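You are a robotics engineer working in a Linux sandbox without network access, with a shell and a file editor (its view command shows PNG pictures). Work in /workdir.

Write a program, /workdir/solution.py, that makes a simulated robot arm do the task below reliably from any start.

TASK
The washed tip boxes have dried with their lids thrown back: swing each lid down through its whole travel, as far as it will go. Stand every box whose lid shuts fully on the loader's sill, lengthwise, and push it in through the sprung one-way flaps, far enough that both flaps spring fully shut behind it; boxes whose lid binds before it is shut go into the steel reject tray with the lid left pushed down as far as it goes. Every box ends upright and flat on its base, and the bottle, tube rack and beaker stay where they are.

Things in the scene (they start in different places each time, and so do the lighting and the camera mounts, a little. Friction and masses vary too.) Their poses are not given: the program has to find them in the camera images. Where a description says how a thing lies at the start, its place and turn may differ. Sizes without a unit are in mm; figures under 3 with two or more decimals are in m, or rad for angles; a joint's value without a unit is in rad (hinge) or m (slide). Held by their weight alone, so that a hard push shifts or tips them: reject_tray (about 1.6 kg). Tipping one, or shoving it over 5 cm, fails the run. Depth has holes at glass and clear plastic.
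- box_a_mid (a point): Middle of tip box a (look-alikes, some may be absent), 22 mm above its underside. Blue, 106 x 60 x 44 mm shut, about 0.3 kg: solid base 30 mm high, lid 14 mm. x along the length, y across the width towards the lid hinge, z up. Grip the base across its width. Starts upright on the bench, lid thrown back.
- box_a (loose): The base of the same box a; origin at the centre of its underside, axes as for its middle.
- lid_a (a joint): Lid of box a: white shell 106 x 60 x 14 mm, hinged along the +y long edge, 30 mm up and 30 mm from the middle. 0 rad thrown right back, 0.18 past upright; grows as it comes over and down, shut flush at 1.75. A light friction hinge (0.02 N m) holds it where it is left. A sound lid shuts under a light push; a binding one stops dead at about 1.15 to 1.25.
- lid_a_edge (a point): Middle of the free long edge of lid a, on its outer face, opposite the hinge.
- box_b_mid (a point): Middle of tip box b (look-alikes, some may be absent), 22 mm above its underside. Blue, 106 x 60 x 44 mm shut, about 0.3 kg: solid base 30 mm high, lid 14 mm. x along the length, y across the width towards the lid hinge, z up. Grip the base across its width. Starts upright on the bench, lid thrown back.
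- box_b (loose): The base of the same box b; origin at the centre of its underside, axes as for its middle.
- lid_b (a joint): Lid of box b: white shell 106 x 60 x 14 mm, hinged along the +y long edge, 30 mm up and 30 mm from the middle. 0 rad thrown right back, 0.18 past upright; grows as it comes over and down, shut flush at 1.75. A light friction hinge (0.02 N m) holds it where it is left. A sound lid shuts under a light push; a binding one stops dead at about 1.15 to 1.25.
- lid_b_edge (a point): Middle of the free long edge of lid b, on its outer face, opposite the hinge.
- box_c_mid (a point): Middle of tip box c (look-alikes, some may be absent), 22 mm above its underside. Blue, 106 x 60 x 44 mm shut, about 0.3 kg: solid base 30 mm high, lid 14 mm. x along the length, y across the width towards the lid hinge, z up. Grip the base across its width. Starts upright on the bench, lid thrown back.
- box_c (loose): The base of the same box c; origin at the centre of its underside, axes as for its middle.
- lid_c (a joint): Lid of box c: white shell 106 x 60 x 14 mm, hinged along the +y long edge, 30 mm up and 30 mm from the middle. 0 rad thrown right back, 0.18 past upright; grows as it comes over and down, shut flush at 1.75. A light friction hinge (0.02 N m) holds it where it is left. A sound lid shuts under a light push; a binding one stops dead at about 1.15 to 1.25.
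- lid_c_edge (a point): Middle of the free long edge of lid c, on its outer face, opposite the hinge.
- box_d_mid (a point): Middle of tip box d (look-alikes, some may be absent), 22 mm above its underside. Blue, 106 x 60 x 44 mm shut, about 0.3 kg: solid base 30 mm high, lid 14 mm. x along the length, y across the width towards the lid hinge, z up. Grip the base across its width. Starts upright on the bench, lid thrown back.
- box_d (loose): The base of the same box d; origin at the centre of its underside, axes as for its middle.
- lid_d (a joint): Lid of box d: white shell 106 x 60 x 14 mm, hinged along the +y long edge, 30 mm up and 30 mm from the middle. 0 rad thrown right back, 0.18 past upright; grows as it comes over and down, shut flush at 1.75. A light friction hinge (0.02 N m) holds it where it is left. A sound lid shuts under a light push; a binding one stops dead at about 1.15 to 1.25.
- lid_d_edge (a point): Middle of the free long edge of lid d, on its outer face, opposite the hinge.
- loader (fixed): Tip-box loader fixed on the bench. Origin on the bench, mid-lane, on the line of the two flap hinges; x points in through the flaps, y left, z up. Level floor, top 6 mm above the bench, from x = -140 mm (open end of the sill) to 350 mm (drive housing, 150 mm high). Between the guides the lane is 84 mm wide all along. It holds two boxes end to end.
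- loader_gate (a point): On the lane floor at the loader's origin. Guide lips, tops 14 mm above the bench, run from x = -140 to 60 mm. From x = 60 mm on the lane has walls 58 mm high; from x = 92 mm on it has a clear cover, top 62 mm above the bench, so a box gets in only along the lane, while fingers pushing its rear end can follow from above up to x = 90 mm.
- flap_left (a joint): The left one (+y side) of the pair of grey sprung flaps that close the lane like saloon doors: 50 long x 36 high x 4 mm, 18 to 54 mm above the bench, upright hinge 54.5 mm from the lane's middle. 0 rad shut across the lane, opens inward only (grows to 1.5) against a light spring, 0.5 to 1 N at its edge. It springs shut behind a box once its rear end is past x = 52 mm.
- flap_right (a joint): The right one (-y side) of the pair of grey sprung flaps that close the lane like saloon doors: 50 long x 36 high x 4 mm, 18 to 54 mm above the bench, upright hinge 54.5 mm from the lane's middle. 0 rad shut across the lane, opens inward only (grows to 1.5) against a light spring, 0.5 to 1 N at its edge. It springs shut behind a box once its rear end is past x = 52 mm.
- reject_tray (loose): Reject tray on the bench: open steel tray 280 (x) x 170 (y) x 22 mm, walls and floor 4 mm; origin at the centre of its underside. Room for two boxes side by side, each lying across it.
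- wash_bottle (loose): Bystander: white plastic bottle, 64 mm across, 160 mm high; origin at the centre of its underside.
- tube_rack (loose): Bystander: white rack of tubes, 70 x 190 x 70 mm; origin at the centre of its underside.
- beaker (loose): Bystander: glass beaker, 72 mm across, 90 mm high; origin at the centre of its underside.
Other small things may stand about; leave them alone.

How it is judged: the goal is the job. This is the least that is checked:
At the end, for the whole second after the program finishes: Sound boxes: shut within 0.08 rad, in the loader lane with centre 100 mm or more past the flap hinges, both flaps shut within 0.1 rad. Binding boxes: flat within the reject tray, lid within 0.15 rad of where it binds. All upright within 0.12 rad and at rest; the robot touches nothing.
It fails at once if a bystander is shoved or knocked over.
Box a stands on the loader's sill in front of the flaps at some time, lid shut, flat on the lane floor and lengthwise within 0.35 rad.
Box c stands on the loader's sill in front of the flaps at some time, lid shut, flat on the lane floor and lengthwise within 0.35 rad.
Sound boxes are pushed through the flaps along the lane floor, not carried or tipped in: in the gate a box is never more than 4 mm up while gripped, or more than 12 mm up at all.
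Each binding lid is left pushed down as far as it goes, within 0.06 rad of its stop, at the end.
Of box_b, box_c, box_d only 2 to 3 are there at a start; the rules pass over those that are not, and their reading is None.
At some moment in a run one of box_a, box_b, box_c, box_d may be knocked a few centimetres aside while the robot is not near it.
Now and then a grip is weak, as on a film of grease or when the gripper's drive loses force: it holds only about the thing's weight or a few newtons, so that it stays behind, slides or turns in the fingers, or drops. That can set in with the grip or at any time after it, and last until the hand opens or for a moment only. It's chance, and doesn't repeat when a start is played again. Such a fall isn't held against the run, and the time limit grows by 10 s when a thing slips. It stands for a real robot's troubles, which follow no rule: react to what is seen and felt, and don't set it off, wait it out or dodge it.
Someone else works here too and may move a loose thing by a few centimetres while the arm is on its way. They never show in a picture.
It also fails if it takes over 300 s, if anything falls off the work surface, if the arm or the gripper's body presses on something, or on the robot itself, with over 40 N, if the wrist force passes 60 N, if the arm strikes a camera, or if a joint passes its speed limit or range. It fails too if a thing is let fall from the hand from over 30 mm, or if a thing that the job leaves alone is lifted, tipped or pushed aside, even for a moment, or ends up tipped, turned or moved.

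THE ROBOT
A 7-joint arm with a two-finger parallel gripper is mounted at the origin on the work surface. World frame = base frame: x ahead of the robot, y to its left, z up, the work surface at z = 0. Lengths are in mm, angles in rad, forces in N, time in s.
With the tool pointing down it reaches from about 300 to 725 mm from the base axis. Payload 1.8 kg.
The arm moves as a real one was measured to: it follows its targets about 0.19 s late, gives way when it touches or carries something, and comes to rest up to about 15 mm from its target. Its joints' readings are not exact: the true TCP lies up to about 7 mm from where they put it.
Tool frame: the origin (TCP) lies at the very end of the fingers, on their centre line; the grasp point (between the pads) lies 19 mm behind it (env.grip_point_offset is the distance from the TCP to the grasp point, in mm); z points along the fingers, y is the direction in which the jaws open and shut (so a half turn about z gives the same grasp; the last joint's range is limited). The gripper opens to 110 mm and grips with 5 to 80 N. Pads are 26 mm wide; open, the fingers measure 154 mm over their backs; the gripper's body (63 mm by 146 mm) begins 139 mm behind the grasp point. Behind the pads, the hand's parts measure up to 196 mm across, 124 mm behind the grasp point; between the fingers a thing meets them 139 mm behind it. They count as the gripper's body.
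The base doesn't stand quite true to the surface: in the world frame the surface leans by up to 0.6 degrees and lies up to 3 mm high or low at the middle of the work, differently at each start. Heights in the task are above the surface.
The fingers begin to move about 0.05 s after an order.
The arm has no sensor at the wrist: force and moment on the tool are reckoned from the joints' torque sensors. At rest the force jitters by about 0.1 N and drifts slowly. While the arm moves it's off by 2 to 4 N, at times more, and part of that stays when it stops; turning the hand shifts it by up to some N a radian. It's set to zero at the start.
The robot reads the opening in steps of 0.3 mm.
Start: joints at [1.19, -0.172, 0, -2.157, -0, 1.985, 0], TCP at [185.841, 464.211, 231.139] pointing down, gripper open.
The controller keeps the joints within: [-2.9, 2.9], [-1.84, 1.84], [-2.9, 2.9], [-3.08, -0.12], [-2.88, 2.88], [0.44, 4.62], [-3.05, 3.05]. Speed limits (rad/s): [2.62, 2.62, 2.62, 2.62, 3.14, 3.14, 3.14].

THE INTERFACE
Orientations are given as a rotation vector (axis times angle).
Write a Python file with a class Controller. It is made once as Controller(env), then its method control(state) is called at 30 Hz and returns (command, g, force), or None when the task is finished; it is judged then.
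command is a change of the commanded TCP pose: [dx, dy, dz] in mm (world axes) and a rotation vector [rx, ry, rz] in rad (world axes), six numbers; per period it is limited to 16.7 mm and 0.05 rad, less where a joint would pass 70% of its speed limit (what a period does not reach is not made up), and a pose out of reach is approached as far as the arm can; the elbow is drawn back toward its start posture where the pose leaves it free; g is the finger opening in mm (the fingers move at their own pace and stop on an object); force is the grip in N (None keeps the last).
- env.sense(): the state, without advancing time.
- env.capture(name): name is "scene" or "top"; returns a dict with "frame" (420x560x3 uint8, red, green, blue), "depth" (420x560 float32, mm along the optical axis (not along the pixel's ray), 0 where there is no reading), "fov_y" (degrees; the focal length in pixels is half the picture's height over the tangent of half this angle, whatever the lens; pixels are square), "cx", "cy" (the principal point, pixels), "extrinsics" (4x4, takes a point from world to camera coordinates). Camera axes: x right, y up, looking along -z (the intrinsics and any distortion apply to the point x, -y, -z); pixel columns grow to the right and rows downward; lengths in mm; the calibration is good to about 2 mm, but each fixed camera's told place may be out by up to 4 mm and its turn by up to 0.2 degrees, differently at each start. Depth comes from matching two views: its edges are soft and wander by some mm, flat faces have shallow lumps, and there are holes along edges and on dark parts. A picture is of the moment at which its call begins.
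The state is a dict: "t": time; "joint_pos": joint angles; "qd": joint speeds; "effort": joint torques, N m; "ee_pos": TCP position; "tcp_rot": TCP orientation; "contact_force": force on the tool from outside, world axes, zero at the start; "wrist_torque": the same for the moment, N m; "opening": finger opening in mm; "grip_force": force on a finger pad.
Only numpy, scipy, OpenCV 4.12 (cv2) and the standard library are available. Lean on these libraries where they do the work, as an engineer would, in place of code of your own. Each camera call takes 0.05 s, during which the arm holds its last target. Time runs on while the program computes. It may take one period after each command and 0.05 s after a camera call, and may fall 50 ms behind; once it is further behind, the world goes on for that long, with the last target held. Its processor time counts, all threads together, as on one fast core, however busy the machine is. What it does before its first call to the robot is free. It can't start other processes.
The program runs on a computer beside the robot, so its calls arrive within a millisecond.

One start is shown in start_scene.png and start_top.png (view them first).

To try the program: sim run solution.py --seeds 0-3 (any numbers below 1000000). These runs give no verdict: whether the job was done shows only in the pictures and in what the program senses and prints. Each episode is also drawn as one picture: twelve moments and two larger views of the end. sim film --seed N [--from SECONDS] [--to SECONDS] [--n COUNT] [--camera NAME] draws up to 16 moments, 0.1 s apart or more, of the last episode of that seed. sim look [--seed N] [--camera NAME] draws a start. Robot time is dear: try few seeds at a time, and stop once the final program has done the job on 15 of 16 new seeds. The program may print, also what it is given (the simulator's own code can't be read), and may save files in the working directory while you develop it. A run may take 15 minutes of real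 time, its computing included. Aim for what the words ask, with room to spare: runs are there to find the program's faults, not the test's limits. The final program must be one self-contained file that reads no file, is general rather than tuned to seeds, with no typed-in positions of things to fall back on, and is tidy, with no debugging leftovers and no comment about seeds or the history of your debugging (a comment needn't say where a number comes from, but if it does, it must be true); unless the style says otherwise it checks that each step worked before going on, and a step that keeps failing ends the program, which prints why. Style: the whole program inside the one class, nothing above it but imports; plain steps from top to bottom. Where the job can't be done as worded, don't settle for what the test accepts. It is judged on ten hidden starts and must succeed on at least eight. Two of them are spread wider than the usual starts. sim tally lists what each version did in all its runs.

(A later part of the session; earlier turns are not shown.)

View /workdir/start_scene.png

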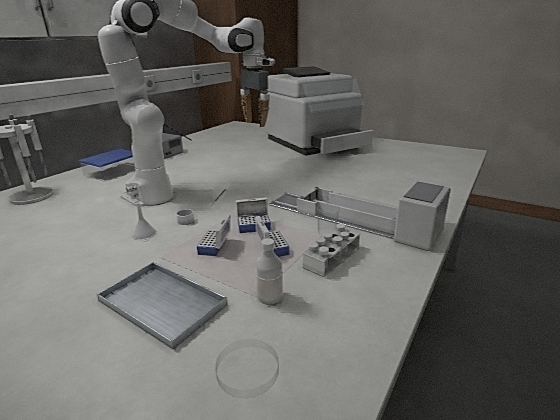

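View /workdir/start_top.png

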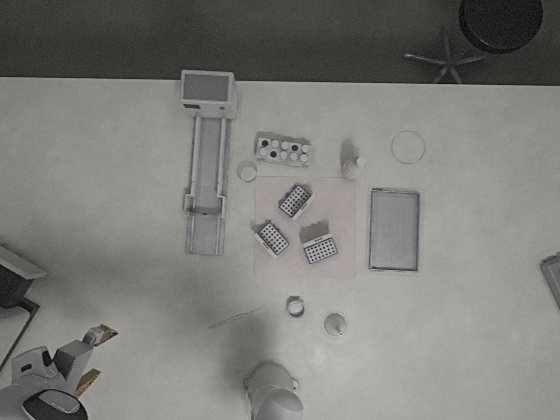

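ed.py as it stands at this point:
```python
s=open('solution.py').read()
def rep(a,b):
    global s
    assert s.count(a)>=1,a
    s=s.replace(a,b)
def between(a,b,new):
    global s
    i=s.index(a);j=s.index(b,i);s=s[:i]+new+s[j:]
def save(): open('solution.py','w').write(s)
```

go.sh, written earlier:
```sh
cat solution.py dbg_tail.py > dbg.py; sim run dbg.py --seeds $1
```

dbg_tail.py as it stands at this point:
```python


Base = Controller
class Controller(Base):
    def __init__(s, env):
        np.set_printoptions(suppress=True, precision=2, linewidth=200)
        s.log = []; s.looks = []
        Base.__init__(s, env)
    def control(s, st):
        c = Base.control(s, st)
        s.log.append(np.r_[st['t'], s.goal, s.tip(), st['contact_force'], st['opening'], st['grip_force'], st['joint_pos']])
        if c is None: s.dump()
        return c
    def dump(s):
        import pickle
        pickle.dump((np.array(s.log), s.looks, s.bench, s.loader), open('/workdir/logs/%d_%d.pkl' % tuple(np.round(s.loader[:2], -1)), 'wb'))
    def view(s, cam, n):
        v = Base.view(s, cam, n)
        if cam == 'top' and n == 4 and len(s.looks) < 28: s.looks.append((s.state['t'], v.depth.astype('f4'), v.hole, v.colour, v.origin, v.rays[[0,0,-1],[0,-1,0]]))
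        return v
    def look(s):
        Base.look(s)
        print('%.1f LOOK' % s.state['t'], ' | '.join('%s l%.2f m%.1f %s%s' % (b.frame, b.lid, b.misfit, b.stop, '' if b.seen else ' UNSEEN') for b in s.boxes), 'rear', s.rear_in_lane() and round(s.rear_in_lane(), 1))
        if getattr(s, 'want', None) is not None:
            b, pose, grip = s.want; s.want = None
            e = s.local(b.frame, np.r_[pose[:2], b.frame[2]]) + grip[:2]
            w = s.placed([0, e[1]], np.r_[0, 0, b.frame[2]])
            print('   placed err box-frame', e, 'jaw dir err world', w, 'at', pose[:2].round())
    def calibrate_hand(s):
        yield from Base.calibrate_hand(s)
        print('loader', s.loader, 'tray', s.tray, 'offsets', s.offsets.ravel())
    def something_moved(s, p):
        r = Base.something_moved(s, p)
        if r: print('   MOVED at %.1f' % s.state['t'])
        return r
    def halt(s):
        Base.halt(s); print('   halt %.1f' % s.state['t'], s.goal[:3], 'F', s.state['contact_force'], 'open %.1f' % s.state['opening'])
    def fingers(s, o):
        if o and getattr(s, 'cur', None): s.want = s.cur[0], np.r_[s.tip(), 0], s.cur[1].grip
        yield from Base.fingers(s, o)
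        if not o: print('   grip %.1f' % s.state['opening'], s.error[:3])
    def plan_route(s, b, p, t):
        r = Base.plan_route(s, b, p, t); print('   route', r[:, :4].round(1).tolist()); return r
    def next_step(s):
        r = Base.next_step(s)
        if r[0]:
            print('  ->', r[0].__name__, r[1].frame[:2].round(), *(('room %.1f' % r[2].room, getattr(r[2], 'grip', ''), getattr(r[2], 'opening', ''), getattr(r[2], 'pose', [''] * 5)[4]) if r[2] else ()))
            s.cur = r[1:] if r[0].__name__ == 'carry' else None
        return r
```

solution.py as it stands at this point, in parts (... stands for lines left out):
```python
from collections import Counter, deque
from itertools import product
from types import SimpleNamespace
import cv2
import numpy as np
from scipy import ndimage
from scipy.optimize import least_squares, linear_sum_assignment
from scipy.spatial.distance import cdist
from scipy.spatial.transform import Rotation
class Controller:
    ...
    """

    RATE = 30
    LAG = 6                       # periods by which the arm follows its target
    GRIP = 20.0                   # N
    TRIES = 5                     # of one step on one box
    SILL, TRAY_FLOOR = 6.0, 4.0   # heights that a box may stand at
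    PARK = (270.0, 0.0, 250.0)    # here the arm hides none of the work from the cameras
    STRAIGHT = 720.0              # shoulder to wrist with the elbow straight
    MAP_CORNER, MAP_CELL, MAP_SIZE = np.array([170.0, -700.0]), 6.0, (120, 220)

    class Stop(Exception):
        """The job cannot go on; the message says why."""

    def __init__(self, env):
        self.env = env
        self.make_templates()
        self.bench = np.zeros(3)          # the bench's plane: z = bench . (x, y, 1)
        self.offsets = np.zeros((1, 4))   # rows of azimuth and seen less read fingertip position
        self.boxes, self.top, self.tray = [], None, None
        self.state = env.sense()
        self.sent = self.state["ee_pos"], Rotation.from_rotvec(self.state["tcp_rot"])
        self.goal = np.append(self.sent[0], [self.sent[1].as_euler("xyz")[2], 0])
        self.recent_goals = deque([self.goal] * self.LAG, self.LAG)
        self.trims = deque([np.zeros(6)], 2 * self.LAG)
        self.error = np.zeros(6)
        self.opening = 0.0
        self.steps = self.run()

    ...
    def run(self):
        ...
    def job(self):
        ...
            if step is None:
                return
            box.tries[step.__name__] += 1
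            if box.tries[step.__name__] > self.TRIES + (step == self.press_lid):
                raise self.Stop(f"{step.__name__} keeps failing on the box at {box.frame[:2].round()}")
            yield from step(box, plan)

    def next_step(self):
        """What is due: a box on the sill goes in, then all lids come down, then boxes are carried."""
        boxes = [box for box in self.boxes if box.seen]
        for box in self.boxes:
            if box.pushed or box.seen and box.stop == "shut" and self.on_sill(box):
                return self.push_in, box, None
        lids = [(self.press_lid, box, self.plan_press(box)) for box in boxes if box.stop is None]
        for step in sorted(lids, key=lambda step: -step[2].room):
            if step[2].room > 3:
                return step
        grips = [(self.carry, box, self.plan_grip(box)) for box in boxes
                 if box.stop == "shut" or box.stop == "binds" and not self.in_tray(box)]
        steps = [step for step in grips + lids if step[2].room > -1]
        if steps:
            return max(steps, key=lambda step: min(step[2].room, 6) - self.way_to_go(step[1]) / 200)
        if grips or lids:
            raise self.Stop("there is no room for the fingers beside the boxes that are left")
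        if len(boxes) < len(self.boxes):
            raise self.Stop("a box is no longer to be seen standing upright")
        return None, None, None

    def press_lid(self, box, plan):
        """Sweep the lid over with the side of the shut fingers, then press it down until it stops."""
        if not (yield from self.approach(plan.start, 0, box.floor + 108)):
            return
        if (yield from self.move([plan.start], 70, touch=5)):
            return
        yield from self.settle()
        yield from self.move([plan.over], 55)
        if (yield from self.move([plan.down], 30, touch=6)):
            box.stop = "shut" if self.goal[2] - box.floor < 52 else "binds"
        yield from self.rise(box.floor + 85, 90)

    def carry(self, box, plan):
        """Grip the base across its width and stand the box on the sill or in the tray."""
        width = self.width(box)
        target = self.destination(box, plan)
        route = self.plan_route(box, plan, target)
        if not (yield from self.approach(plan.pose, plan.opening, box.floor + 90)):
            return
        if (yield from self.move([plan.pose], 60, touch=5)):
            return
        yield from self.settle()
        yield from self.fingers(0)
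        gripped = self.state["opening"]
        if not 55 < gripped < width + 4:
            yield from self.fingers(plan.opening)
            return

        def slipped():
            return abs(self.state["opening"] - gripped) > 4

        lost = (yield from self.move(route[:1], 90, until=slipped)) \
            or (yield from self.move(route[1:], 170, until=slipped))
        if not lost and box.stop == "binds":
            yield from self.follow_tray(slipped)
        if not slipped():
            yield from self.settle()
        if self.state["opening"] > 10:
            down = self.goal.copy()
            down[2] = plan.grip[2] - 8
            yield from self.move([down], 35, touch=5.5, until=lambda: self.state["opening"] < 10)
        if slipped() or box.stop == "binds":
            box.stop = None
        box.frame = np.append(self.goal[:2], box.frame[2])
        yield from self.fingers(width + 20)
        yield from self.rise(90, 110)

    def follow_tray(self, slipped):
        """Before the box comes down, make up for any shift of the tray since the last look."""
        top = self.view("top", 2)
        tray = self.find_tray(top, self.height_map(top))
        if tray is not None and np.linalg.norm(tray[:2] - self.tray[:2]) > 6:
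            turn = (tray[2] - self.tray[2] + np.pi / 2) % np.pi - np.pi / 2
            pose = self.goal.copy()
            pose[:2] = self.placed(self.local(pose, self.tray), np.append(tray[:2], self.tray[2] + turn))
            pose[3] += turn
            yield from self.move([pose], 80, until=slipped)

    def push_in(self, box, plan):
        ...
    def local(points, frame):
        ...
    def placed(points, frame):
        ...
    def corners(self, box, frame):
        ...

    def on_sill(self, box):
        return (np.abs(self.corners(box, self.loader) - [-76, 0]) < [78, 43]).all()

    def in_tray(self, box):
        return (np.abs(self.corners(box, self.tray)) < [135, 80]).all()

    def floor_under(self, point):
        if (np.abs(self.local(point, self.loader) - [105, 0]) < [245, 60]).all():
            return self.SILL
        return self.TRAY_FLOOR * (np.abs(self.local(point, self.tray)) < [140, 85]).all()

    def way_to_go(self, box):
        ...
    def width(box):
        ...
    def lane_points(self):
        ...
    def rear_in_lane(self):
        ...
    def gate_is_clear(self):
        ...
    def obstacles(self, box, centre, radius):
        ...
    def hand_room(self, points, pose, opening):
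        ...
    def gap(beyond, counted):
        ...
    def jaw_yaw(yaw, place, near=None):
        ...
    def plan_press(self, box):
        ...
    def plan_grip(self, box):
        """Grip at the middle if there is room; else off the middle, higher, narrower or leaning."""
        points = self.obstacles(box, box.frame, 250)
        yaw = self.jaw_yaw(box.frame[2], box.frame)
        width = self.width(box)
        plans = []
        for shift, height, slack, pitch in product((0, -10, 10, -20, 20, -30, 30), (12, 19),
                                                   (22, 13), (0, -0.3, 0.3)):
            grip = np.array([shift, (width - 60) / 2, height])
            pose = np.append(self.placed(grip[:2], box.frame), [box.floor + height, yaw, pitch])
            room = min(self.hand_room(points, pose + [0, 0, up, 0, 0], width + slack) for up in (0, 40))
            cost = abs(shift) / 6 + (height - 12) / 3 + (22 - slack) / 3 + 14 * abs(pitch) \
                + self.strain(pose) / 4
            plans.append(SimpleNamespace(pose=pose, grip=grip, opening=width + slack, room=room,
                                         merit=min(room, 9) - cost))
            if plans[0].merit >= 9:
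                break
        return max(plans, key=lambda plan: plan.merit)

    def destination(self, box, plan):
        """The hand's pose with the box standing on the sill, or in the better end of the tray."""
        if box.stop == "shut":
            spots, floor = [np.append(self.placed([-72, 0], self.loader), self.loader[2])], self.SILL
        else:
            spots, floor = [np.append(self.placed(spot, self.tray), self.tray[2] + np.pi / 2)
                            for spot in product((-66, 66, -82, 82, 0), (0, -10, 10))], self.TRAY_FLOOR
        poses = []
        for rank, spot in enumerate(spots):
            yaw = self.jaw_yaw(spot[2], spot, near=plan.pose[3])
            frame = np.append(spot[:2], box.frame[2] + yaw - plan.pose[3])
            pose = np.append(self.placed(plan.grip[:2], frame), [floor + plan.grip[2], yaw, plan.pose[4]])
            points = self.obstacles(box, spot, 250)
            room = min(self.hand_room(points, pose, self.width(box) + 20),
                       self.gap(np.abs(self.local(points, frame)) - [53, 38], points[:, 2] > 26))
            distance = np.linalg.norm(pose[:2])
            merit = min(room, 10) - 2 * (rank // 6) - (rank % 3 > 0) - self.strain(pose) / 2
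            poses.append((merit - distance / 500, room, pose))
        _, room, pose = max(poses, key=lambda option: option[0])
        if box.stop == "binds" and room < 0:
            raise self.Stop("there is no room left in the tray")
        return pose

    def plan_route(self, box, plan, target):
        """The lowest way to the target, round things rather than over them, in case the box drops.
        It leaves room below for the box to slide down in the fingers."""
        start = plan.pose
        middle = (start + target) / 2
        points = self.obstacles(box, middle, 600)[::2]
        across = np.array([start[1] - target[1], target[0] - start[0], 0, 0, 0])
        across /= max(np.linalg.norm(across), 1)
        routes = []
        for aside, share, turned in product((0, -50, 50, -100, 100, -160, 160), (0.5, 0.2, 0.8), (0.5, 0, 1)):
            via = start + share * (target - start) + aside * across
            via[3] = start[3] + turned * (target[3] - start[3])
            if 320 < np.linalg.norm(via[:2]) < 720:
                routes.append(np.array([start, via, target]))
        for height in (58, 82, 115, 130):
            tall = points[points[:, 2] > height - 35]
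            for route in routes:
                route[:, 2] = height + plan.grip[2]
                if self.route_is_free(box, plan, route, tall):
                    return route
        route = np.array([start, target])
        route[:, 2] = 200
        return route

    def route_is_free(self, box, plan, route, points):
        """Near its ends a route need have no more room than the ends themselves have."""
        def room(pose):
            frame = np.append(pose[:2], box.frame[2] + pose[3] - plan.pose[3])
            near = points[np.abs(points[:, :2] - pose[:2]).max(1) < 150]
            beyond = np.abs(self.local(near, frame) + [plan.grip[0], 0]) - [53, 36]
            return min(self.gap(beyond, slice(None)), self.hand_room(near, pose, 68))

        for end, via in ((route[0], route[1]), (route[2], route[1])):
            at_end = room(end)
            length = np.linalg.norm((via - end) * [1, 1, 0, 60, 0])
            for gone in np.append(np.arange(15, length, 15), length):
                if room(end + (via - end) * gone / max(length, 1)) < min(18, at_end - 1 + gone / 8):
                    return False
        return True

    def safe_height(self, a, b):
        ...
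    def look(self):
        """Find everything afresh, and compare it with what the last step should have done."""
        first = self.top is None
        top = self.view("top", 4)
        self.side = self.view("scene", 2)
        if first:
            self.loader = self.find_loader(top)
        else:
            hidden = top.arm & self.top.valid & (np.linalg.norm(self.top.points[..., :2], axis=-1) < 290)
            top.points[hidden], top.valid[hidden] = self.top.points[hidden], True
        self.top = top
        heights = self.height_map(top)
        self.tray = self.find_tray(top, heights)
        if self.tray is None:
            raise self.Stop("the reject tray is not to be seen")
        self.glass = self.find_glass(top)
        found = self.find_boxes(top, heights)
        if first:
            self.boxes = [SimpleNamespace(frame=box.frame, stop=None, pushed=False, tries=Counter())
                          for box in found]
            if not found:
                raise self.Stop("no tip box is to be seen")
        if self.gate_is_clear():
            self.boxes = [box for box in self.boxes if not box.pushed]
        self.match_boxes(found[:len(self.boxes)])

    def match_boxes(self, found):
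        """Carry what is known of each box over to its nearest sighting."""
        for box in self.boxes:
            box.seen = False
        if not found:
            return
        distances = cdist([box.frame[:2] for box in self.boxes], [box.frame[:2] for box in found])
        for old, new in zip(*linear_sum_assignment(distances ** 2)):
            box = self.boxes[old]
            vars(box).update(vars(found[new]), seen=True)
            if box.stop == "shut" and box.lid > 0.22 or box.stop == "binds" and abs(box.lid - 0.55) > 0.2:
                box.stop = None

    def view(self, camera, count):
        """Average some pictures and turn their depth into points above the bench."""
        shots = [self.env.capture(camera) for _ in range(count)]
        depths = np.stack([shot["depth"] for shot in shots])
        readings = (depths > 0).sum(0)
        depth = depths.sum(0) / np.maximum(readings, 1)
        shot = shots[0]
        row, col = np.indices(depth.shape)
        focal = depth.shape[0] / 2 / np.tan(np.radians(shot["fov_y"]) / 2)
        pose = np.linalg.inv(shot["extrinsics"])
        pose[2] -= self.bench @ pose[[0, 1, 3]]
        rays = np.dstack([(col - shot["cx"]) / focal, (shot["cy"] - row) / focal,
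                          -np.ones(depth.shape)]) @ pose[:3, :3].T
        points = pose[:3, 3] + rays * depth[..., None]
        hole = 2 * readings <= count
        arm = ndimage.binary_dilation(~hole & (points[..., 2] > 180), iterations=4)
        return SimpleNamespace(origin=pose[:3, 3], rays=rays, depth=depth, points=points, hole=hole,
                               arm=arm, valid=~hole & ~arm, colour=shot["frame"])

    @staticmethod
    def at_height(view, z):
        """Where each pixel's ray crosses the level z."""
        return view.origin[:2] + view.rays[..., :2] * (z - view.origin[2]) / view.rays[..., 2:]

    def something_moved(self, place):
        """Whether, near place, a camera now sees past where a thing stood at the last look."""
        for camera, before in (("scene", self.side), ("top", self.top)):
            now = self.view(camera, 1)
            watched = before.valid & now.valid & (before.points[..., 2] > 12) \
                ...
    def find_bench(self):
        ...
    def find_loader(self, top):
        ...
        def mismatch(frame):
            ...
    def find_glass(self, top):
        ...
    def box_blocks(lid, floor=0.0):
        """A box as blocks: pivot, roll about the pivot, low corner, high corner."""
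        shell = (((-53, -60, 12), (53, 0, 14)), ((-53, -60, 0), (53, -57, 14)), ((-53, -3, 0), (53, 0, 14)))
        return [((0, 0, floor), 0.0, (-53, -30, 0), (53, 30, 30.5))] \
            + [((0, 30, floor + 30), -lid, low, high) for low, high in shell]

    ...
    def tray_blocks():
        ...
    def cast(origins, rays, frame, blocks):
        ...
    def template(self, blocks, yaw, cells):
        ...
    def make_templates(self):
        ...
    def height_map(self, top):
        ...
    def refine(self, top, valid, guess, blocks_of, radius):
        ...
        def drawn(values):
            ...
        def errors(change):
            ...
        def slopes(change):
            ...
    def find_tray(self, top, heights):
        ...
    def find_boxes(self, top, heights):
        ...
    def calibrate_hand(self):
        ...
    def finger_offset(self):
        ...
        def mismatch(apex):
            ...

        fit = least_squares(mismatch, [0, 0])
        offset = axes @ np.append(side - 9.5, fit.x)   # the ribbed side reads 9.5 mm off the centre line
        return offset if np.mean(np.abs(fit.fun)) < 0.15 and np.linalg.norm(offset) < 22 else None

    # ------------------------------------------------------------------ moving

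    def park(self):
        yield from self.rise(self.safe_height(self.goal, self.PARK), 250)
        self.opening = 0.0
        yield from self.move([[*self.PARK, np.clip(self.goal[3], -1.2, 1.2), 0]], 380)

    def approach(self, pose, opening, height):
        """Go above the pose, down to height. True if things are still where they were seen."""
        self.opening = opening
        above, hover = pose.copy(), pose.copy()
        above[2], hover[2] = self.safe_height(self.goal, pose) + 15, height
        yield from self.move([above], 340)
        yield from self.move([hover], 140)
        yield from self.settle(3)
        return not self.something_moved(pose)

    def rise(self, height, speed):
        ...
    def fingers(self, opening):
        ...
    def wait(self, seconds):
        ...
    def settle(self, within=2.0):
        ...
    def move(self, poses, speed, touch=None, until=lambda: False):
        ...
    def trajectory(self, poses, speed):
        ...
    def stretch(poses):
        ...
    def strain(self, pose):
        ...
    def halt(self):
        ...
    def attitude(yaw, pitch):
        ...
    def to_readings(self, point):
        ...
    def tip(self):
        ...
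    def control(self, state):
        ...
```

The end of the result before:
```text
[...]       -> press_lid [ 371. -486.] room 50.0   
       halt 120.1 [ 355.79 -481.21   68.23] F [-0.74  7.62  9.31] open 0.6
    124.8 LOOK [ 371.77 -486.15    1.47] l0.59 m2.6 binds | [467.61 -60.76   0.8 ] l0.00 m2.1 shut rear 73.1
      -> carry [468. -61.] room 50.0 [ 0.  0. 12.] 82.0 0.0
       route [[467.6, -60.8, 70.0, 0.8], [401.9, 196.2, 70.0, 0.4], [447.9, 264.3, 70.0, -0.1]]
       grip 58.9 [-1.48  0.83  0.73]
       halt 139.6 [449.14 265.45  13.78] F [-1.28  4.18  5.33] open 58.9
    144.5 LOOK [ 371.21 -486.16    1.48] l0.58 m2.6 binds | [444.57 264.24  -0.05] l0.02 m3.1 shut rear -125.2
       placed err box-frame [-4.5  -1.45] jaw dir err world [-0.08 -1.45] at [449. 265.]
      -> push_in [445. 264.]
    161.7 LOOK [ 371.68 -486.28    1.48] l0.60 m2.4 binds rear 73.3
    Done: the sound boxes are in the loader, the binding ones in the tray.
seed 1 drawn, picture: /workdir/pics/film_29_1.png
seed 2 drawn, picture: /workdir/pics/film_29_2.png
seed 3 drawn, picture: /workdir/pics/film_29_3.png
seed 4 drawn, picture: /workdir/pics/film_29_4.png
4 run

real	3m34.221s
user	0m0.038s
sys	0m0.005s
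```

```bash
cd /workdir; python3 - <<'E'
from ed import *
rep('''                 if box.stop == "shut" or box.stop == "binds" and not self.in_tray(box)]''','''                 if box.stop == "shut" or box.stop == "binds" and not self.put_away(box)]''')
rep('''        return (np.abs(self.corners(box, self.tray)) < [135, 80]).all()
''','''        return (np.abs(self.corners(box, self.tray)) < [138, 83]).all()

    def put_away(self, box):
        """In the tray, and not so near its middle that a box still to come has no room."""
        waiting = any(other.stop == "binds" and not self.in_tray(other) for other in self.boxes)
        return self.in_tray(box) and not (waiting and abs(self.local(box.frame, self.tray)[0]) < 30)
''')
rep("product((-66, 66, -82, 82, 0), (0, -10, 10))","product((-70, 70, -84, 84, -50, 50), (0, -10, 10))")
rep("self.placed([-72, 0], self.loader)","self.placed([-70, 0], self.loader)")
rep('''            box.stop = "shut" if self.goal[2] - box.floor < 52 else "binds"
''','''            box.stop = "shut" if self.goal[2] - box.floor < 51 else "binds"
            box.pressed_to = None
''')
between('''            if box.stop == "shut" and box.lid > 0.22''','''
    def view(''','''            if box.stop is None:
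                continue
            if box.pressed_to is None:
                box.pressed_to = abs(box.lid)
            as_felt = abs(box.lid - (0.55 if box.stop == "binds" else 0)) < 0.2
            if not as_felt or abs(box.lid) > box.pressed_to + 0.065:
                box.stop = None
''')
rep('''        """Carry what is known of each box over to its nearest sighting."""''','''        """Carry what is known of each box over to its nearest sighting. A lid that is not where
        the fingers felt it stop, or that has lifted since, is due to be pressed again."""''')
rep("if 320 < np.linalg.norm(via[:2]) < 720:","if 350 < np.linalg.norm(via[:2]) < 720:")
rep('''        for height in (58, 82, 115, 130):''','''        routes.sort(key=lambda route: np.linalg.norm(np.diff(route[:, :2], axis=0), axis=1).sum().round())
        for height in (58, 82, 115, 130):''')
save()
E
cat > sm.sh <<'E'
grep -vE "LOOK|halt|route|grip |drawn|placed err|  -> |printed|^    loader" $1 | cut -c1-330
E
sh go.sh 5-12 > r2.txt; sh sm.sh r2.txt; grep -E "room (-|[0-9]\.|1[0-2]\.)" r2.txt; grep route r2.txt | awk '{print $4}' | sort | uniq -c
```

```text
seed 5: ran (167.18 s, 10.05 s of it while the program computed)
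  peaks (forces smoothed over 0.04 s; joint_speed as a share of its limit): {'wrist_N': 9.03, 'joint_speed': 0.54}; upsets: ['box_c knocked at 61.9 s']
    Done: the sound boxes are in the loader, the binding ones in the tray.
seed 6: ran (159.08 s, 10.62 s of it while the program computed)
  peaks (forces smoothed over 0.04 s; joint_speed as a share of its limit): {'wrist_N': 11.49, 'joint_speed': 0.54}; upsets: ['box_a knocked at 23.2 s']
    Done: the sound boxes are in the loader, the binding ones in the tray.
seed 7: ran (165.76 s, 10.53 s of it while the program computed)
  peaks (forces smoothed over 0.04 s; joint_speed as a share of its limit): {'wrist_N': 10.22, 'joint_speed': 0.54}; upsets: ['box_c knocked at 33.3 s']
    Done: the sound boxes are in the loader, the binding ones in the tray.
seed 8: ran (224.85 s, 13.57 s of it while the program computed)
  peaks (forces smoothed over 0.04 s; joint_speed as a share of its limit): {'wrist_N': 10.26, 'joint_speed': 0.53}; upsets: ['box_a was moved 16 mm at 14.1 s', 'box_d knocked at 17.2 s']
       MOVED at 16.0
    Done: the sound boxes are in the loader, the binding ones in the tray.
seed 9: ran (224.87 s, 14.58 s of it while the program computed)
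  peaks (forces smoothed over 0.04 s; joint_speed as a share of its limit): {'wrist_N': 9.72, 'joint_speed': 0.55}; upsets: ['box_a was moved 22 mm at 16.1 s', 'box_d knocked at 44.3 s']
       MOVED at 16.4
    Done: the sound boxes are in the loader, the binding ones in the tray.
seed 10: ran (218.36 s, 14.32 s of it while the program computed)
  peaks (forces smoothed over 0.04 s; joint_speed as a share of its limit): {'wrist_N': 9.18, 'joint_speed': 0.54}; upsets: ['box_b knocked at 17.9 s']
    Done: the sound boxes are in the loader, the binding ones in the tray.
seed 11: ran (168.13 s, 9.37 s of it while the program computed)
  peaks (forces smoothed over 0.04 s; joint_speed as a share of its limit): {'wrist_N': 9.31, 'joint_speed': 0.54}; upsets: ['box_c knocked at 25.6 s']
    Done: the sound boxes are in the loader, the binding ones in the tray.
seed 12: ran (230.34 s, 16.43 s of it while the program computed)
  peaks (forces smoothed over 0.04 s; joint_speed as a share of its limit): {'wrist_N': 8.7, 'joint_speed': 0.55}; upsets: ['box_b knocked at 16.7 s']
       MOVED at 17.4
    Done: the sound boxes are in the loader, the binding ones in the tray.
8 run
      -> carry [702.  15.] room 12.9 [-20.   3.  12.] 88.0 0.0
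      9 127.0,
     19 70.0,
```

```bash
cd /workdir; grep -E "^seed.*ran|grip |halt.*open [1-9]|placed err" r2.txt | cut -c1-110 | paste -sd' ' | sed 's/ *seed/\nseed/g; s/ *grip/\n grip/g; s/  */ /g' | cut -c1-170; python3 - <<'E'
import pickle,glob,numpy as np
from scipy import ndimage as ni
for f in glob.glob('logs/*'):
    L=pickle.load(open(f,'rb'))[0]
    l,n=ni.label((L[:,12]>50)&(L[:,12]<68))
    print(f,[(int(L[l==k,0][0]),L[l==k,13][12:-8].min().round(1).item()) for k in range(1,n+1) if (l==k).sum()>30])
E
python3 -c "
import cv2,numpy as np
cv2.imwrite('m.png',np.vstack([np.hstack([cv2.imread('pics/film_37_%d.png'%s)[675:,:600][30:330,100:500] for s in r]) for r in ((5,6,7,8),(9,10,11,12))]))" || ls pics
```

View /workdir/m.png

```text

seed 5: ran (167.18 s, 10.05 s of it while the program computed)
 grip 58.9 [-1.35 0.27 0.73] halt 68.2 [435.16 242.29 21.92] F [ 1.54 -2.69 6.89] open 58.9 placed err box-frame [-0.69 0.15] jaw dir err world [ 0. -0.15] at [435. 242.]
 grip 58.9 [-1.8 -0.14 0.75] halt 108.1 [434.67 241.96 17.72] F [ 1.36 -2.71 4.76] open 58.9 placed err box-frame [-0.98 -0.09] jaw dir err world [-0. 0.09] at [435. 242.
 grip 62.5 [-1.71 -0.75 0.43] halt 146.2 [ 427.95 -447.16 15.54] F [-0.47 0.1 4.73] open 62.5 placed err box-frame [-3.27 -0.15] jaw dir err world [-0.15 0.02] at [ 428. 
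seed 6: ran (159.08 s, 10.62 s of it while the program computed)
 grip 58.9 [-1.79 -0.1 0.58] halt 66.2 [477.38 339.74 18.22] F [-1.22 -5.68 3.21] open 58.9 placed err box-frame [-5. 1.83] jaw dir err world [-0.08 1.83] at [477. 340.]
 grip 63.7 [-1.82 0.67 0.37] halt 103.7 [ 485.99 -364.49 15. ] F [-3.15 -8.34 4.44] open 63.7 placed err box-frame [-1.77 0.6 ] jaw dir err world [ 0.59 -0.02] at [ 486. 
 grip 64.5 [-1.41 0.89 0.5 ] halt 137.1 [ 619.36 -370.99 15.04] F [-5.22 -8.24 1.95] open 64.8 placed err box-frame [2.1 0.08] jaw dir err world [-0.08 0. ] at [ 619. -37
seed 7: ran (165.76 s, 10.53 s of it while the program computed)
 grip 58.9 [-1.67 -0.18 0.7 ] halt 67.4 [512.38 206.39 16.69] F [-3.25 -4.69 5.31] open 58.9 placed err box-frame [ 2.2 -0.69] jaw dir err world [0.02 0.69] at [512. 206.
 grip 58.9 [-1.7 0.21 0.61] halt 104.7 [512.16 207.05 15.93] F [-2.19 -3.47 4.11] open 58.9 placed err box-frame [-2.51 0.45] jaw dir err world [0.01 0.45] at [512. 207.]
 grip 64.8 [-1.56 0.07 0.43] halt 143.8 [ 400.21 -496.97 15.74] F [-6.82 -2.31 5.85] open 64.8 placed err box-frame [ 2.04 -1.91] jaw dir err world [1.9 0.18] at [ 400. -
seed 8: ran (224.85 s, 13.57 s of it while the program computed)
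 grip 58.9 [-1.48 0.83 0.71] halt 92.2 [445.38 180.65 14.69] F [-3.97 4.38 5.94] open 58.9 placed err box-frame [-3.28 1.2 ] jaw dir err world [-0.26 1.17] at [445. 181.]
 grip 63.4 [-1.64 0.86 0.49] halt 128.3 [ 382.78 -496.55 15.6 ] F [ 3.95 11.83 4.5 ] open 63.4 placed err box-frame [ 0.73 -1.1 ] jaw dir err world [ 1.1 -0.08] at [ 383.
 grip 58.9 [-1.22 0.2 0.67] halt 165.8 [445.17 180.5 12.51] F [-4.74 4.88 4.32] open 58.9 placed err box-frame [-2.29 1.58] jaw dir err world [-0.33 1.54] at [445. 180.]
 grip 64.5 [-2.02 0.26 0.43] halt 202.7 [ 526.5 -501.95 18.17] F [1.09 0.88 3.16] open 64.5 placed err box-frame [-5.98 1.02] jaw dir err world [ 1.02 -0.06] at [ 527. -5
seed 9: ran (224.87 s, 14.58 s of it while the program computed)
 grip 63.7 [-1.08 0.77 0.47] halt 90.7 [ 474.35 -434.9 15.58] F [-6.45 1.28 3.44] open 63.7 placed err box-frame [-1.64 2.41] jaw dir err world [2.39 0.25] at [ 474. -435
 grip 58.9 [-1.27 0.2 0.68] halt 127.0 [502.34 238.75 15.29] F [-3.84 -2.99 2.9 ] open 58.9 placed err box-frame [-1.99 0.65] jaw dir err world [-0.13 0.63] at [502. 239.
 grip 64.5 [-1.67 -0.46 0.5 ] halt 165.1 [ 606.63 -418.97 17.26] F [-9.07 -0.21 4.58] open 64.5 placed err box-frame [ 3.58 -2.27] jaw dir err world [2.25 0.29] at [ 607.
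 grip 58.9 [-1.06 1.05 0.74] halt 200.8 [502.43 238.72 14.96] F [-4.83 -3.47 4.17] open 58.9 placed err box-frame [-2.08 0.35] jaw dir err world [-0.06 0.34] at [502. 239
seed 10: ran (218.36 s, 14.32 s of it while the program computed)
 grip 58.9 [-1.36 -0.14 0.66] halt 83.9 [461.54 301.11 15.34] F [-1.61 0.27 4.56] open 58.9 placed err box-frame [-0.27 -0.03] jaw dir err world [-0. -0.03] at [462. 301.
 grip 64.8 [-1.64 0.56 0.4 ] halt 122.3 [ 425.31 -463.05 15.7 ] F [2.87 1.36 4.35] open 64.8 placed err box-frame [-8.31 3.58] jaw dir err world [3.56 0.32] at [ 425. -46
 grip 63.4 [-1.61 0.02 0.48] halt 157.8 [ 558.3 -450.01 17.58] F [2.62 0.58 2.82] open 63.4 placed err box-frame [ 8.69 -3.34] jaw dir err world [3.33 0.27] at [ 558. -45
 grip 58.9 [-1.48 0.57 0.69] halt 193.5 [462.12 301.55 15.35] F [-1.2 -0.16 4.95] open 58.9 placed err box-frame [-5.12 -0.56] jaw dir err world [-0.03 -0.56] at [462. 30
seed 11: ran (168.13 s, 9.37 s of it while the program computed)
 grip 58.9 [-1.69 0.15 0.67] halt 69.1 [379.32 220.83 13.78] F [-3.61 0.13 5.89] open 58.9 placed err box-frame [-4.98 -1.63] jaw dir err world [-0.12 -1.63] at [379. 221
 grip 58.9 [-1.75 -0.01 0.73] halt 108.6 [378.03 220.21 13.32] F [-3.06 0.33 5.2 ] open 58.9 placed err box-frame [-0.78 -1.7 ] jaw dir err world [-0.17 -1.69] at [378. 2
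 grip 63.4 [-1.76 -0.32 0.46] halt 146.1 [ 355.57 -481.48 17.28] F [-1.15 5.6 6.44] open 63.4 placed err box-frame [ 2.54 -1.01] jaw dir err world [ 1. -0.12] at [ 356. -
seed 12: ran (230.34 s, 16.43 s of it while the program computed)
 grip 58.9 [-1.47 0.5 0.58] halt 93.9 [403.57 288.37 16.76] F [-2.11 1.22 3.45] open 58.9 placed err box-frame [-2.73 -1.15] jaw dir err world [-0.05 -1.15] at [404. 288.
 grip 58.9 [-1.5 -0.1 0.78] halt 133.8 [403.37 288.27 13.29] F [-2.35 1.47 4.7 ] open 58.9 placed err box-frame [ 0.32 -1.54] jaw dir err world [-0.05 -1.54] at [403. 288
 grip 62.3 [-1.79 -0.77 0.46] halt 171.4 [ 414.6 -483.09 19.32] F [0.93 1.49 2.14] open 62.3 placed err box-frame [ 7.96 -0.24] jaw dir err world [ 0.24 -0.02] at [ 415. 
 grip 63.9 [-1.83 0.36 0.46] halt 207.8 [ 553.45 -499.22 18.44] F [-2.99 1.91 3.55] open 63.9 placed err box-frame [ 6.64 -0.45] jaw dir err world [ 0.45 -0.05] at [ 553.
logs/510_190.pkl [(83, 20.0), (121, 20.0), (155, 20.0), (194, 20.0)]
logs/500_240.pkl [(59, 18.8), (97, 20.0), (137, 20.0)]
logs/520_260.pkl [(60, 20.0), (98, 20.0), (132, 19.9)]
logs/460_310.pkl [(63, 20.0), (96, 20.0), (136, 14.1)]
logs/580_350.pkl [(60, 19.9), (97, 20.0), (134, 20.0)]
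logs/580_210.pkl [(60, 20.0), (97, 20.0), (134, 20.0)]
logs/490_280.pkl [(76, 20.0), (110, 19.9), (147, 20.0), (186, 20.0)]
logs/470_290.pkl [(84, 19.4), (123, 20.0), (163, 20.0), (199, 20.0)]
logs/550_340.pkl [(59, 20.0), (97, 20.0), (129, 20.0)]
logs/450_210.pkl [(60, 20.0), (98, 20.0), (137, 20.0)]
logs/570_250.pkl [(84, 20.0), (118, 20.0), (156, 20.0), (192, 20.0)]
logs/530_300.pkl [(75, 20.0), (114, 20.0), (149, 20.0), (185, 20.0)]
logs/580_330.pkl [(75, 30.0), (108, 30.0), (145, 30.0), (177, 30.0)]
```

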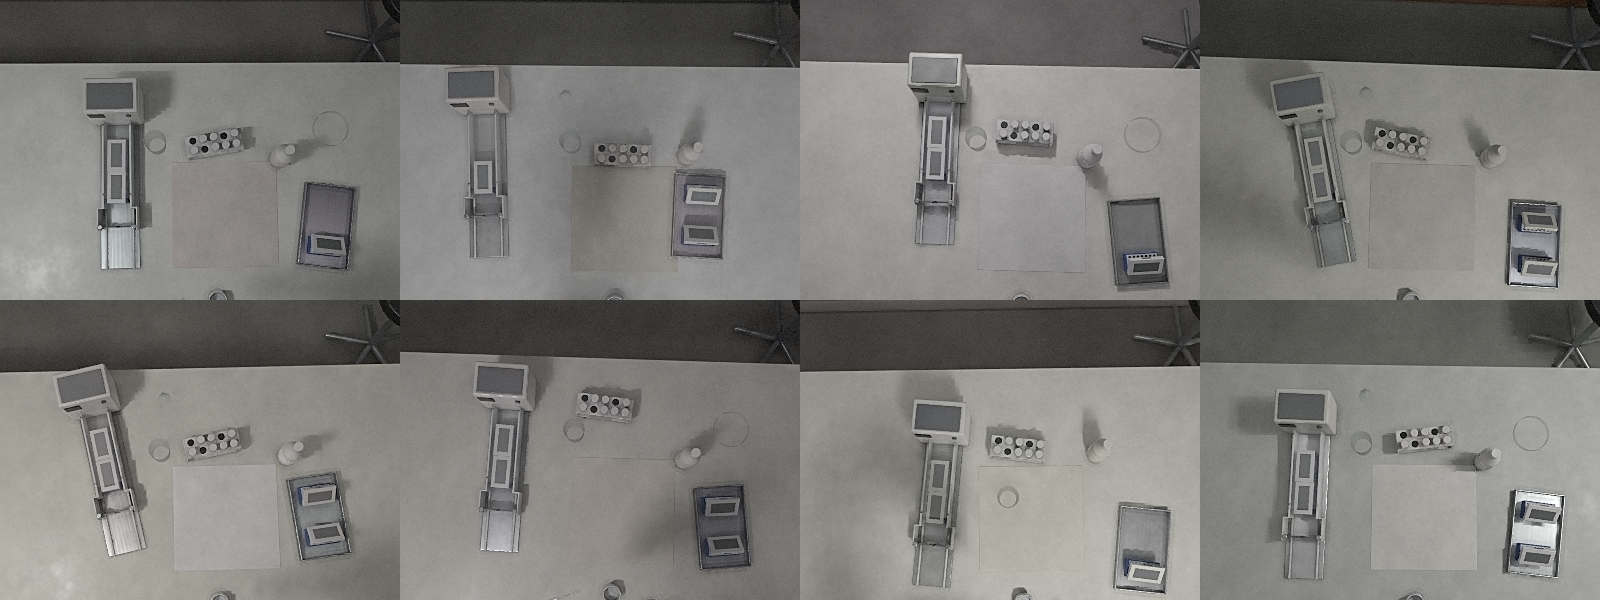

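```bash
cd /workdir; python3 - <<'E'
from ed import *
between("    def next_step(self):","    def follow_tray(",'''    def next_step(self):
        """What is due: a box on the sill goes in, then all lids come down, then boxes are carried."""
        for box in self.boxes:
            if box.pushed or box.seen and box.kind == "sound" and not box.lid_due and self.on_sill(box):
                return self.push_in, box, None
        lids, carries = [], []
        for box in self.boxes:
            if box.seen and box.lid_due and not box.askew:
                lids.append((self.press_lid, box, self.plan_press(box)))
            elif box.seen and not self.put_away(box):
                carries.append((self.carry, box, self.plan_grip(box)))
        steps = [step for step in lids if step[2].room > 3] \\
            or [step for step in lids + carries if step[2].room > -1]
        if steps:
            return max(steps, key=lambda step: min(step[2].room, 6) + 6 * step[1].askew
                       - self.way_to_go(step[1]) / 200)
        if lids or carries:
            raise self.Stop("there is no room for the fingers where the boxes that are left must be handled")
        if not all(box.seen for box in self.boxes):
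            raise self.Stop("a box is no longer to be seen standing upright")
        return None, None, None

    def press_lid(self, box, plan):
        """Sweep the lid over with the side of the shut fingers, then press it down until it stops.
        The height at which it stops tells a sound lid from a binding one."""
        if not (yield from self.approach(plan.start, 0, box.floor + 108)):
            return
        if (yield from self.move([plan.start], 70, touch=5)):
            return
        yield from self.settle()
        yield from self.move([plan.over], 55)
        if (yield from self.move([plan.down], 30, touch=6)):
            box.kind = "sound" if self.goal[2] - box.floor < 51 else "binding"
            box.lid_due, box.pressed_to = False, None
        yield from self.rise(box.floor + 85, 90)

    def carry(self, box, plan):
        """Grip the base across its width and stand the box on the sill or in the tray.
        If it slips, whatever is still held is set down there and then."""
        route = self.plan_route(box, plan)
        if not (yield from self.approach(plan.pose, plan.opening, box.floor + 90)):
            return
        if (yield from self.move([plan.pose], 60, touch=5)):
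            return
        yield from self.settle()
        yield from self.fingers(0)
        gripped = self.state["opening"]
        if not 55 < gripped < plan.opening - 6:
            yield from self.fingers(plan.opening)
            return

        def slipped():
            return abs(self.state["opening"] - gripped) > 4 and not 55 < self.state["opening"] - 1e3

        self.carried = box, np.where(ndimage.binary_dilation(box.pixels, iterations=3), 0,
                                     self.top.points[..., 2])
        lost = (yield from self.move(route[:1], 90, until=slipped)) \\
            or (yield from self.move(route[1:], 170, until=slipped))
        if not lost and box.kind == "binding":
            yield from self.follow_tray(slipped)
        if not slipped():
            yield from self.settle()
        down = [*self.goal[:2], plan.grip[2] - 8, *self.goal[3:]]
        yield from self.move([down], 35, touch=5.5, until=lambda: self.state["opening"] < 10)
        box.lid_due = slipped() or box.askew or box.kind == "binding"
        box.frame = np.append(self.goal[:2], box.frame[2])
        yield from self.fingers(self.width(box) + 20)
        yield from self.rise(self.goal[2] + 70, 110)

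''')
rep('''abs(self.state["opening"] - gripped) > 4 and not 55 < self.state["opening"] - 1e3''','''self.state["opening"] < (55 if box.askew else gripped - 4)''')
rep("self.boxes, self.top, self.tray = [], None, None","self.boxes, self.top, self.tray = [], None, None\n        self.carried = None               # the box last picked up, and the heights seen without it")
between("    def put_away(","    def floor_under",'''    def put_away(self, box):
        """A binding box in the tray, and not so near its middle that one still to come has no room."""
        waiting = any(other.kind == "binding" and not self.in_tray(other) for other in self.boxes)
        return box.kind == "binding" and not box.askew and self.in_tray(box) \\
            and not (waiting and abs(self.local(box.frame, self.tray)[0]) < 30)

    def on_an_edge(self, box):
        """Whether the box lies across the tray's rim or the loader's guides."""
        under = self.placed(list(product(np.linspace(-53, 53, 9), (-30, 0, 30))), box.frame)
        over_tray = (np.abs(self.local(under, self.tray)) < [136, 81]).all(1).any()
        over_sill = (np.abs(self.local(under, self.loader) - [-70, 0]) < [66, 60]).all(1).any()
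        return over_tray and not self.in_tray(box) or over_sill and not self.on_sill(box)

''')
rep('''        return (np.abs(self.corners(box, self.loader) - [-76, 0]) < [78, 43]).all()''','''        return (np.abs(self.corners(box, self.loader) - [-76, 0]) < [78, 43]).all() and box.floor < 11''')
rep('box.stop == "shut"','box.kind == "sound"');rep('box.stop == "binds"','box.kind == "binding"')
# grip plan
rep("(22, 13), (0, -0.3, 0.3)):","(32, 22) if box.askew else (22, 13), (0, -0.3, 0.3)):")
between("            cost = abs(shift) / 6","            plans.append(SimpleNamespace(pose=pose",'''            cost = abs(shift) / 4 + (height - 12) / 3 - slack / 3 + 14 * abs(pitch) + self.strain(pose) / 4
''')
between("            if plans[0].merit >= 9:","    def route_is_free",'''            if plans[0].room >= 9 and not self.strain(pose):
                break
        plan = max(plans, key=lambda plan: plan.merit)
        plan.target, room = self.destination(box, plan)
        plan.room = min(plan.room, max(room, 0) if box.kind == "sound" else room)
        return plan

    def destination(self, box, plan):
        """The hand's pose with the box on the sill or at the better end of the tray, and the room there."""
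        if box.kind == "sound":
            frame, floor, turn, spots = self.loader, self.SILL, 0, [(-72, 0, 0)]
        else:
            frame, floor, turn = self.tray, self.TRAY_FLOOR, np.pi / 2
            spots = [(side * x, y, abs(x - 70) / 7 + abs(y) / 10)
                     for side, x, y in product((-1, 1), (70, 84, 50), (0, -10, 10))]
        points = self.obstacles(box, frame, 350)
        points = points[points[:, 2] > (20 if box.kind == "sound" else 0)]   # the tips pass above the lips
        options = []
        for x, y, cost in spots:
            spot = self.placed([x, y], frame)
            yaw = self.jaw_yaw(frame[2] + turn, spot, near=plan.pose[3])
            stands = np.append(spot, box.frame[2] + yaw - plan.pose[3])
            pose = np.append(self.placed(plan.grip[:2], stands), [floor + plan.grip[2], yaw, plan.pose[4]])
            room = min(self.hand_room(points, pose, self.width(box) + 20),
                       self.gap(np.abs(self.local(points, stands)) - [53, 38], points[:, 2] > 26))
            merit = min(room, 10) - cost - self.strain(pose) / 2 - np.linalg.norm(spot) / 500
            options.append((merit, pose, room))
        return max(options, key=lambda option: option[0])[1:]

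    def plan_route(self, box, plan):
        """The lowest way to the target, round things rather than over them, in case the box drops.
        It leaves room below for the box to slide down in the fingers, and never crosses the gate."""
        start, target = plan.pose, plan.target
        gate = self.placed(list(product((-4, 30, 60), np.linspace(-60, 60, 7))), self.loader)
        points = np.vstack([self.obstacles(box, (start + target) / 2, 600)[::2],
                            np.column_stack([gate, np.full(len(gate), 400)])])
        across = np.array([start[1] - target[1], target[0] - start[0], 0, 0, 0])
        across /= max(np.linalg.norm(across), 1)
        routes = []
        for aside, share, turned in product((0, -50, 50, -100, 100, -160, 160), (0.5, 0.2, 0.8), (0.5, 0, 1)):
            via = start + share * (target - start) + aside * across
            via[3] = start[3] + turned * (target[3] - start[3])
            if 350 < np.linalg.norm(via[:2]) < 720 or not routes:
                routes.append(np.array([start, via, target]))
        routes.sort(key=lambda route: np.linalg.norm(np.diff(route[:, :2], axis=0), axis=1).sum().round())
        for height in np.maximum((58, 82, 115, 130, 195), box.floor + 45):
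            tall = points[points[:, 2] > height - 35]
            for route in routes:
                route[:, 2] = height + plan.grip[2]
                if self.route_is_free(box, plan, route, tall):
                    return route
        return routes[0]

''')
rep('''SimpleNamespace(frame=box.frame, stop=None, pushed=False, tries=Counter())
                          for box in found]''','''SimpleNamespace(frame=box.frame, kind=None, lid_due=True, pushed=False,
                                          tries=Counter()) for box in found]''')
rep('''        self.match_boxes(found[:len(self.boxes)])
''','''        self.match_boxes(found[:len(self.boxes)])
        if self.carried and not self.carried[0].seen and not self.carried[0].pushed:
            self.find_fallen(*self.carried)
''')
between('''            vars(box).update(vars(found[new]), seen=True)''','''    def view(''','''            vars(box).update(vars(found[new]), seen=True)
            box.askew = box.kind is not None and self.on_an_edge(box)
            if box.askew:
                box.floor = self.underside(box)
            elif not box.lid_due:
                if box.pressed_to is None:
                    box.pressed_to = abs(box.lid)
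                as_felt = abs(box.lid - (0.55 if box.kind == "binding" else 0)) < 0.2
                box.lid_due = not as_felt or abs(box.lid) > box.pressed_to + 0.065

    def find_fallen(self, box, before):
        """A dropped box that leans on something fits no model: find it as what is newly there."""
        new = self.top.valid & (self.top.points[..., 2] > np.maximum(before + 12, 30)) \\
            & (np.linalg.norm(self.top.points[..., :2] - box.frame[:2], axis=-1) < 170)
        for other in self.boxes:
            if other.seen:
                new &= ~ndimage.binary_dilation(other.pixels)
        labels, count = ndimage.label(ndimage.binary_opening(new, np.ones((5, 5))))
        if not count:
            return
        pixels = labels == 1 + np.argmax(np.bincount(labels.ravel())[1:])
        centre, sides, angle = cv2.minAreaRect(self.top.points[pixels, :2].astype(np.float32))
        if 90 < max(sides) < 130 and 52 < min(sides) < 88:
            box.frame = np.append(centre, np.radians(angle + 90 * (sides[1] > sides[0])))
            box.pixels, box.seen, box.askew = pixels, True, True
            box.floor = self.underside(box)

    def underside(self, box):
        """Height of the middle of a leaning box's underside, reckoned from its top."""
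        top = np.median(self.top.points[box.pixels & self.top.valid, 2])
        return max(top - (52 if box.kind == "binding" else 42), 0)

''')
rep('''        shell = (((-53, -60, 12), (53, 0, 14)), ((-53, -60, 0), (53, -57, 14)), ((-53, -3, 0), (53, 0, 14)))
''','''        shell = [((-53, -60, 0), (53, 0, 14))]
        if lid > 0.9:   # now its hollow can be seen from above
            shell = [((-53, -60, 12), (53, 0, 14)), ((-53, -60, 0), (53, -57, 14)), ((-53, -3, 0), (53, 0, 14))]
''')
between("    def park(self):","    def approach(",'''    def park(self):
        """Draw the arm in close to its base, where it hides no box from the cameras."""
        spots = [(270 * np.cos(azimuth), 270 * np.sin(azimuth)) for azimuth in (0, -0.7, 0.7)]
        gaps = cdist(spots, [box.frame[:2] for box in self.boxes]).min(1)
        spot = spots[np.argmax(np.minimum(gaps, 135))]
        yield from self.rise(self.safe_height(self.goal, spot), 250)
        self.opening = 0.0
        yield from self.move([[*spot, 250, np.clip(self.goal[3], -1.2, 1.2), 0]], 380)

''')
rep("    PARK = (270.0, 0.0, 250.0)    # here the arm hides none of the work from the cameras\n","")
rep("(self.loader if box.kind","(self.loader if box.kind")
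rep('''        return np.linalg.norm(box.frame[:2] - (self.loader if box.kind == "sound" else self.tray)[:2])''','''        return np.linalg.norm(box.frame[:2] - (self.loader if box.kind == "sound" else self.tray)[:2])''')
save()
t=open('dbg_tail.py').read()
t=t.replace("b.stop, ''","(b.kind or '')+'*'*b.lid_due+' ASKEW'*int(b.askew), ''").replace("b, p, t)","b, p)")
open('dbg_tail.py','w').write(t)
E
grep -n "\.stop" solution.py
cat > inj_tail.py <<'E'

Dbg = Controller
class Controller(Dbg):
    """Test only: lets go of the box for a moment, to exercise the recovery."""
    n = 0; left = 0; armed = None
    def carry(s, box, plan):
        s.n += 1
        s.armed = (PLAN[(s.n - 1) % len(PLAN)], plan) if s.n <= len(PLAN) else None
        yield from Dbg.carry(s, box, plan)
        s.armed = None
    def control(s, st):
        c = Dbg.control(s, st)
        if c is None: return c
        if s.armed and s.armed[0] and 55 < st['opening'] < 68 and st['grip_force'] > 15:
            (kind, val, frames), plan = s.armed; p = s.tip()
            edge = np.max(np.abs(s.local(p, s.tray)) - [140, 85]) if plan.target[1] < 0 else abs(s.local(p, s.loader)[1]) - 45
            go = {'lift': p[2] > plan.pose[2] + val, 'edge': edge < val and p[2] > 50,
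                  'mid': np.linalg.norm(p[:2] - plan.pose[:2]) > val}[kind]
            if go: s.left = frames; s.armed = None; s.g = st['opening'] + 4; print('   INJECT', kind, st['t'], p)
        if s.left:
            s.left -= 1; return c[0], s.g, c[2]
        return c
E
cat > inj.sh <<'E'
(cat solution.py dbg_tail.py; echo "PLAN=$2"; cat inj_tail.py) > inj$1.py; sim run inj$1.py --seeds $1 > i$1.txt
E
sh inj.sh 3 "[('lift',1,20),('edge',12,12),None,None,('edge',10,12)]"; sh inj.sh 4 "[('lift',1,20),('mid',80,3),('edge',25,12),('edge',10,12)]"; cat i3.txt i4.txt | cut -c1-220
```

```text
seed 3: stopped at 25.59 s: the program stopped with an error, or used up its computing time (25.59 s, 2.39 s of it while the program computed)
  peaks (forces smoothed over 0.04 s; joint_speed as a share of its limit): {'wrist_N': 8.4, 'joint_speed': 0.52}; upsets: ['box_a was moved 25 mm at 6.9 s']
  printed:
    Traceback (most recent call last):
      File "/workdir/inj3.py", line 903, in control
        c = Dbg.control(s, st)
      File "/workdir/inj3.py", line 851, in control
        c = Base.control(s, st)
      File "/workdir/inj3.py", line 829, in control
        if next(self.steps, "finished") == "finished":
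           ~~~~^^^^^^^^^^^^^^^^^^^^^^^^
      File "/workdir/inj3.py", line 55, in run
        yield from self.job()
      File "/workdir/inj3.py", line 67, in job
        self.look()
        ~~~~~~~~~^^
      File "/workdir/inj3.py", line 864, in look
        print('%.1f LOOK' % s.state['t'], ' | '.join('%s l%.2f m%.1f %s%s' % (b.frame, b.lid, b.misfit, (b.kind or '')+'*'*b.lid_due+' ASKEW'*int(b.askew), '' if b.seen else ' UNSEEN') for b in s.boxes), 'rear', s.rear_i
                                          ~~~~~~~~~~^^^^^^^^^^^^^^^^^^^^^^^^^^^^^^^^^^^^^^^^^^^^^^^^^^^^^^^^^^^^^^^^^^^^^^^^^^^^^^^^^^^^^^^^^^^^^^^^^^^^^^^^^^^^^^^^^^^^^^^^^^^^^^^^^^^^^^^^^^^^^^^^^^^^^^
      File "/workdir/inj3.py", line 864, in <genexpr>
        print('%.1f LOOK' % s.state['t'], ' | '.join('%s l%.2f m%.1f %s%s' % (b.frame, b.lid, b.misfit, (b.kind or '')+'*'*b.lid_due+' ASKEW'*int(b.askew), '' if b.seen else ' UNSEEN') for b in s.boxes), 'rear', s.rear_i
                                                                                                                       ~~~^~~~~~~~~~
    TypeError: can't multiply sequence by non-int of type 'numpy.bool'
    0.0 LOOK [ 477.35 -240.91    0.72] l1.43 m2.3 * | [504.27  -0.61   2.94] l1.70 m2.5 * | [648.92 -47.38   5.38] l1.57 m2.5 * rear None
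    loader [579.88 352.89   0.13] tray [ 492.4  -486.42   -0.1 ] offsets [-0.4  -0.4  -3.23 -2.06  0.5   1.43 -2.46 -3.85]
    11.7 LOOK [ 463.98 -219.22    0.72] l1.43 m2.7 * | [504.32  -0.21   2.94] l1.71 m2.6 * | [649.95 -47.33   5.39] l1.56 m2.4 * rear None
      -> press_lid [ 464. -219.] room 50.0   
       halt 21.2 [ 456.65 -210.89   44.39] F [-2.72 -1.87  7.21] open 0.6
seed 3 drawn, picture: /workdir/pics/film_38_3.png
1 run
seed 4: stopped at 24.77 s: the program stopped with an error, or used up its computing time (24.77 s, 1.91 s of it while the program computed)
  peaks (forces smoothed over 0.04 s; joint_speed as a share of its limit): {'wrist_N': 10.33, 'joint_speed': 0.49}
  printed:
    Traceback (most recent call last):
      File "/workdir/inj4.py", line 903, in control
        c = Dbg.control(s, st)
      File "/workdir/inj4.py", line 851, in control
        c = Base.control(s, st)
      File "/workdir/inj4.py", line 829, in control
        if next(self.steps, "finished") == "finished":
           ~~~~^^^^^^^^^^^^^^^^^^^^^^^^
      File "/workdir/inj4.py", line 55, in run
        yield from self.job()
      File "/workdir/inj4.py", line 67, in job
        self.look()
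        ~~~~~~~~~^^
      File "/workdir/inj4.py", line 864, in look
        print('%.1f LOOK' % s.state['t'], ' | '.join('%s l%.2f m%.1f %s%s' % (b.frame, b.lid, b.misfit, (b.kind or '')+'*'*b.lid_due+' ASKEW'*int(b.askew), '' if b.seen else ' UNSEEN') for b in s.boxes), 'rear', s.rear_i
                                          ~~~~~~~~~~^^^^^^^^^^^^^^^^^^^^^^^^^^^^^^^^^^^^^^^^^^^^^^^^^^^^^^^^^^^^^^^^^^^^^^^^^^^^^^^^^^^^^^^^^^^^^^^^^^^^^^^^^^^^^^^^^^^^^^^^^^^^^^^^^^^^^^^^^^^^^^^^^^^^^^
      File "/workdir/inj4.py", line 864, in <genexpr>
        print('%.1f LOOK' % s.state['t'], ' | '.join('%s l%.2f m%.1f %s%s' % (b.frame, b.lid, b.misfit, (b.kind or '')+'*'*b.lid_due+' ASKEW'*int(b.askew), '' if b.seen else ' UNSEEN') for b in s.boxes), 'rear', s.rear_i
                                                                                                                       ~~~^~~~~~~~~~
    TypeError: can't multiply sequence by non-int of type 'numpy.bool'
    0.0 LOOK [ 434.49 -223.94    2.65] l1.45 m1.9 * | [467.73 -61.76   0.81] l1.55 m2.0 * | [616.14  58.24   4.99] l1.60 m2.5 * rear None
    loader [519.72 259.04  -0.07] tray [ 435.29 -496.38   -0.1 ] offsets [-0.4  -4.45 -0.21 -0.04  0.5  -1.22 -1.47 -3.85]
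    11.3 LOOK [ 434.2  -224.33    2.65] l1.44 m2.0 * | [467.38 -61.63   0.81] l1.55 m2.3 * | [616.24  58.56   4.98] l1.59 m2.5 * rear None
      -> press_lid [ 434. -224.] room 50.0   
       halt 20.6 [ 423.48 -235.32   66.34] F [-0.95  1.33  9.41] open 0.6
seed 4 drawn, picture: /workdir/pics/film_39_4.png
1 run
```

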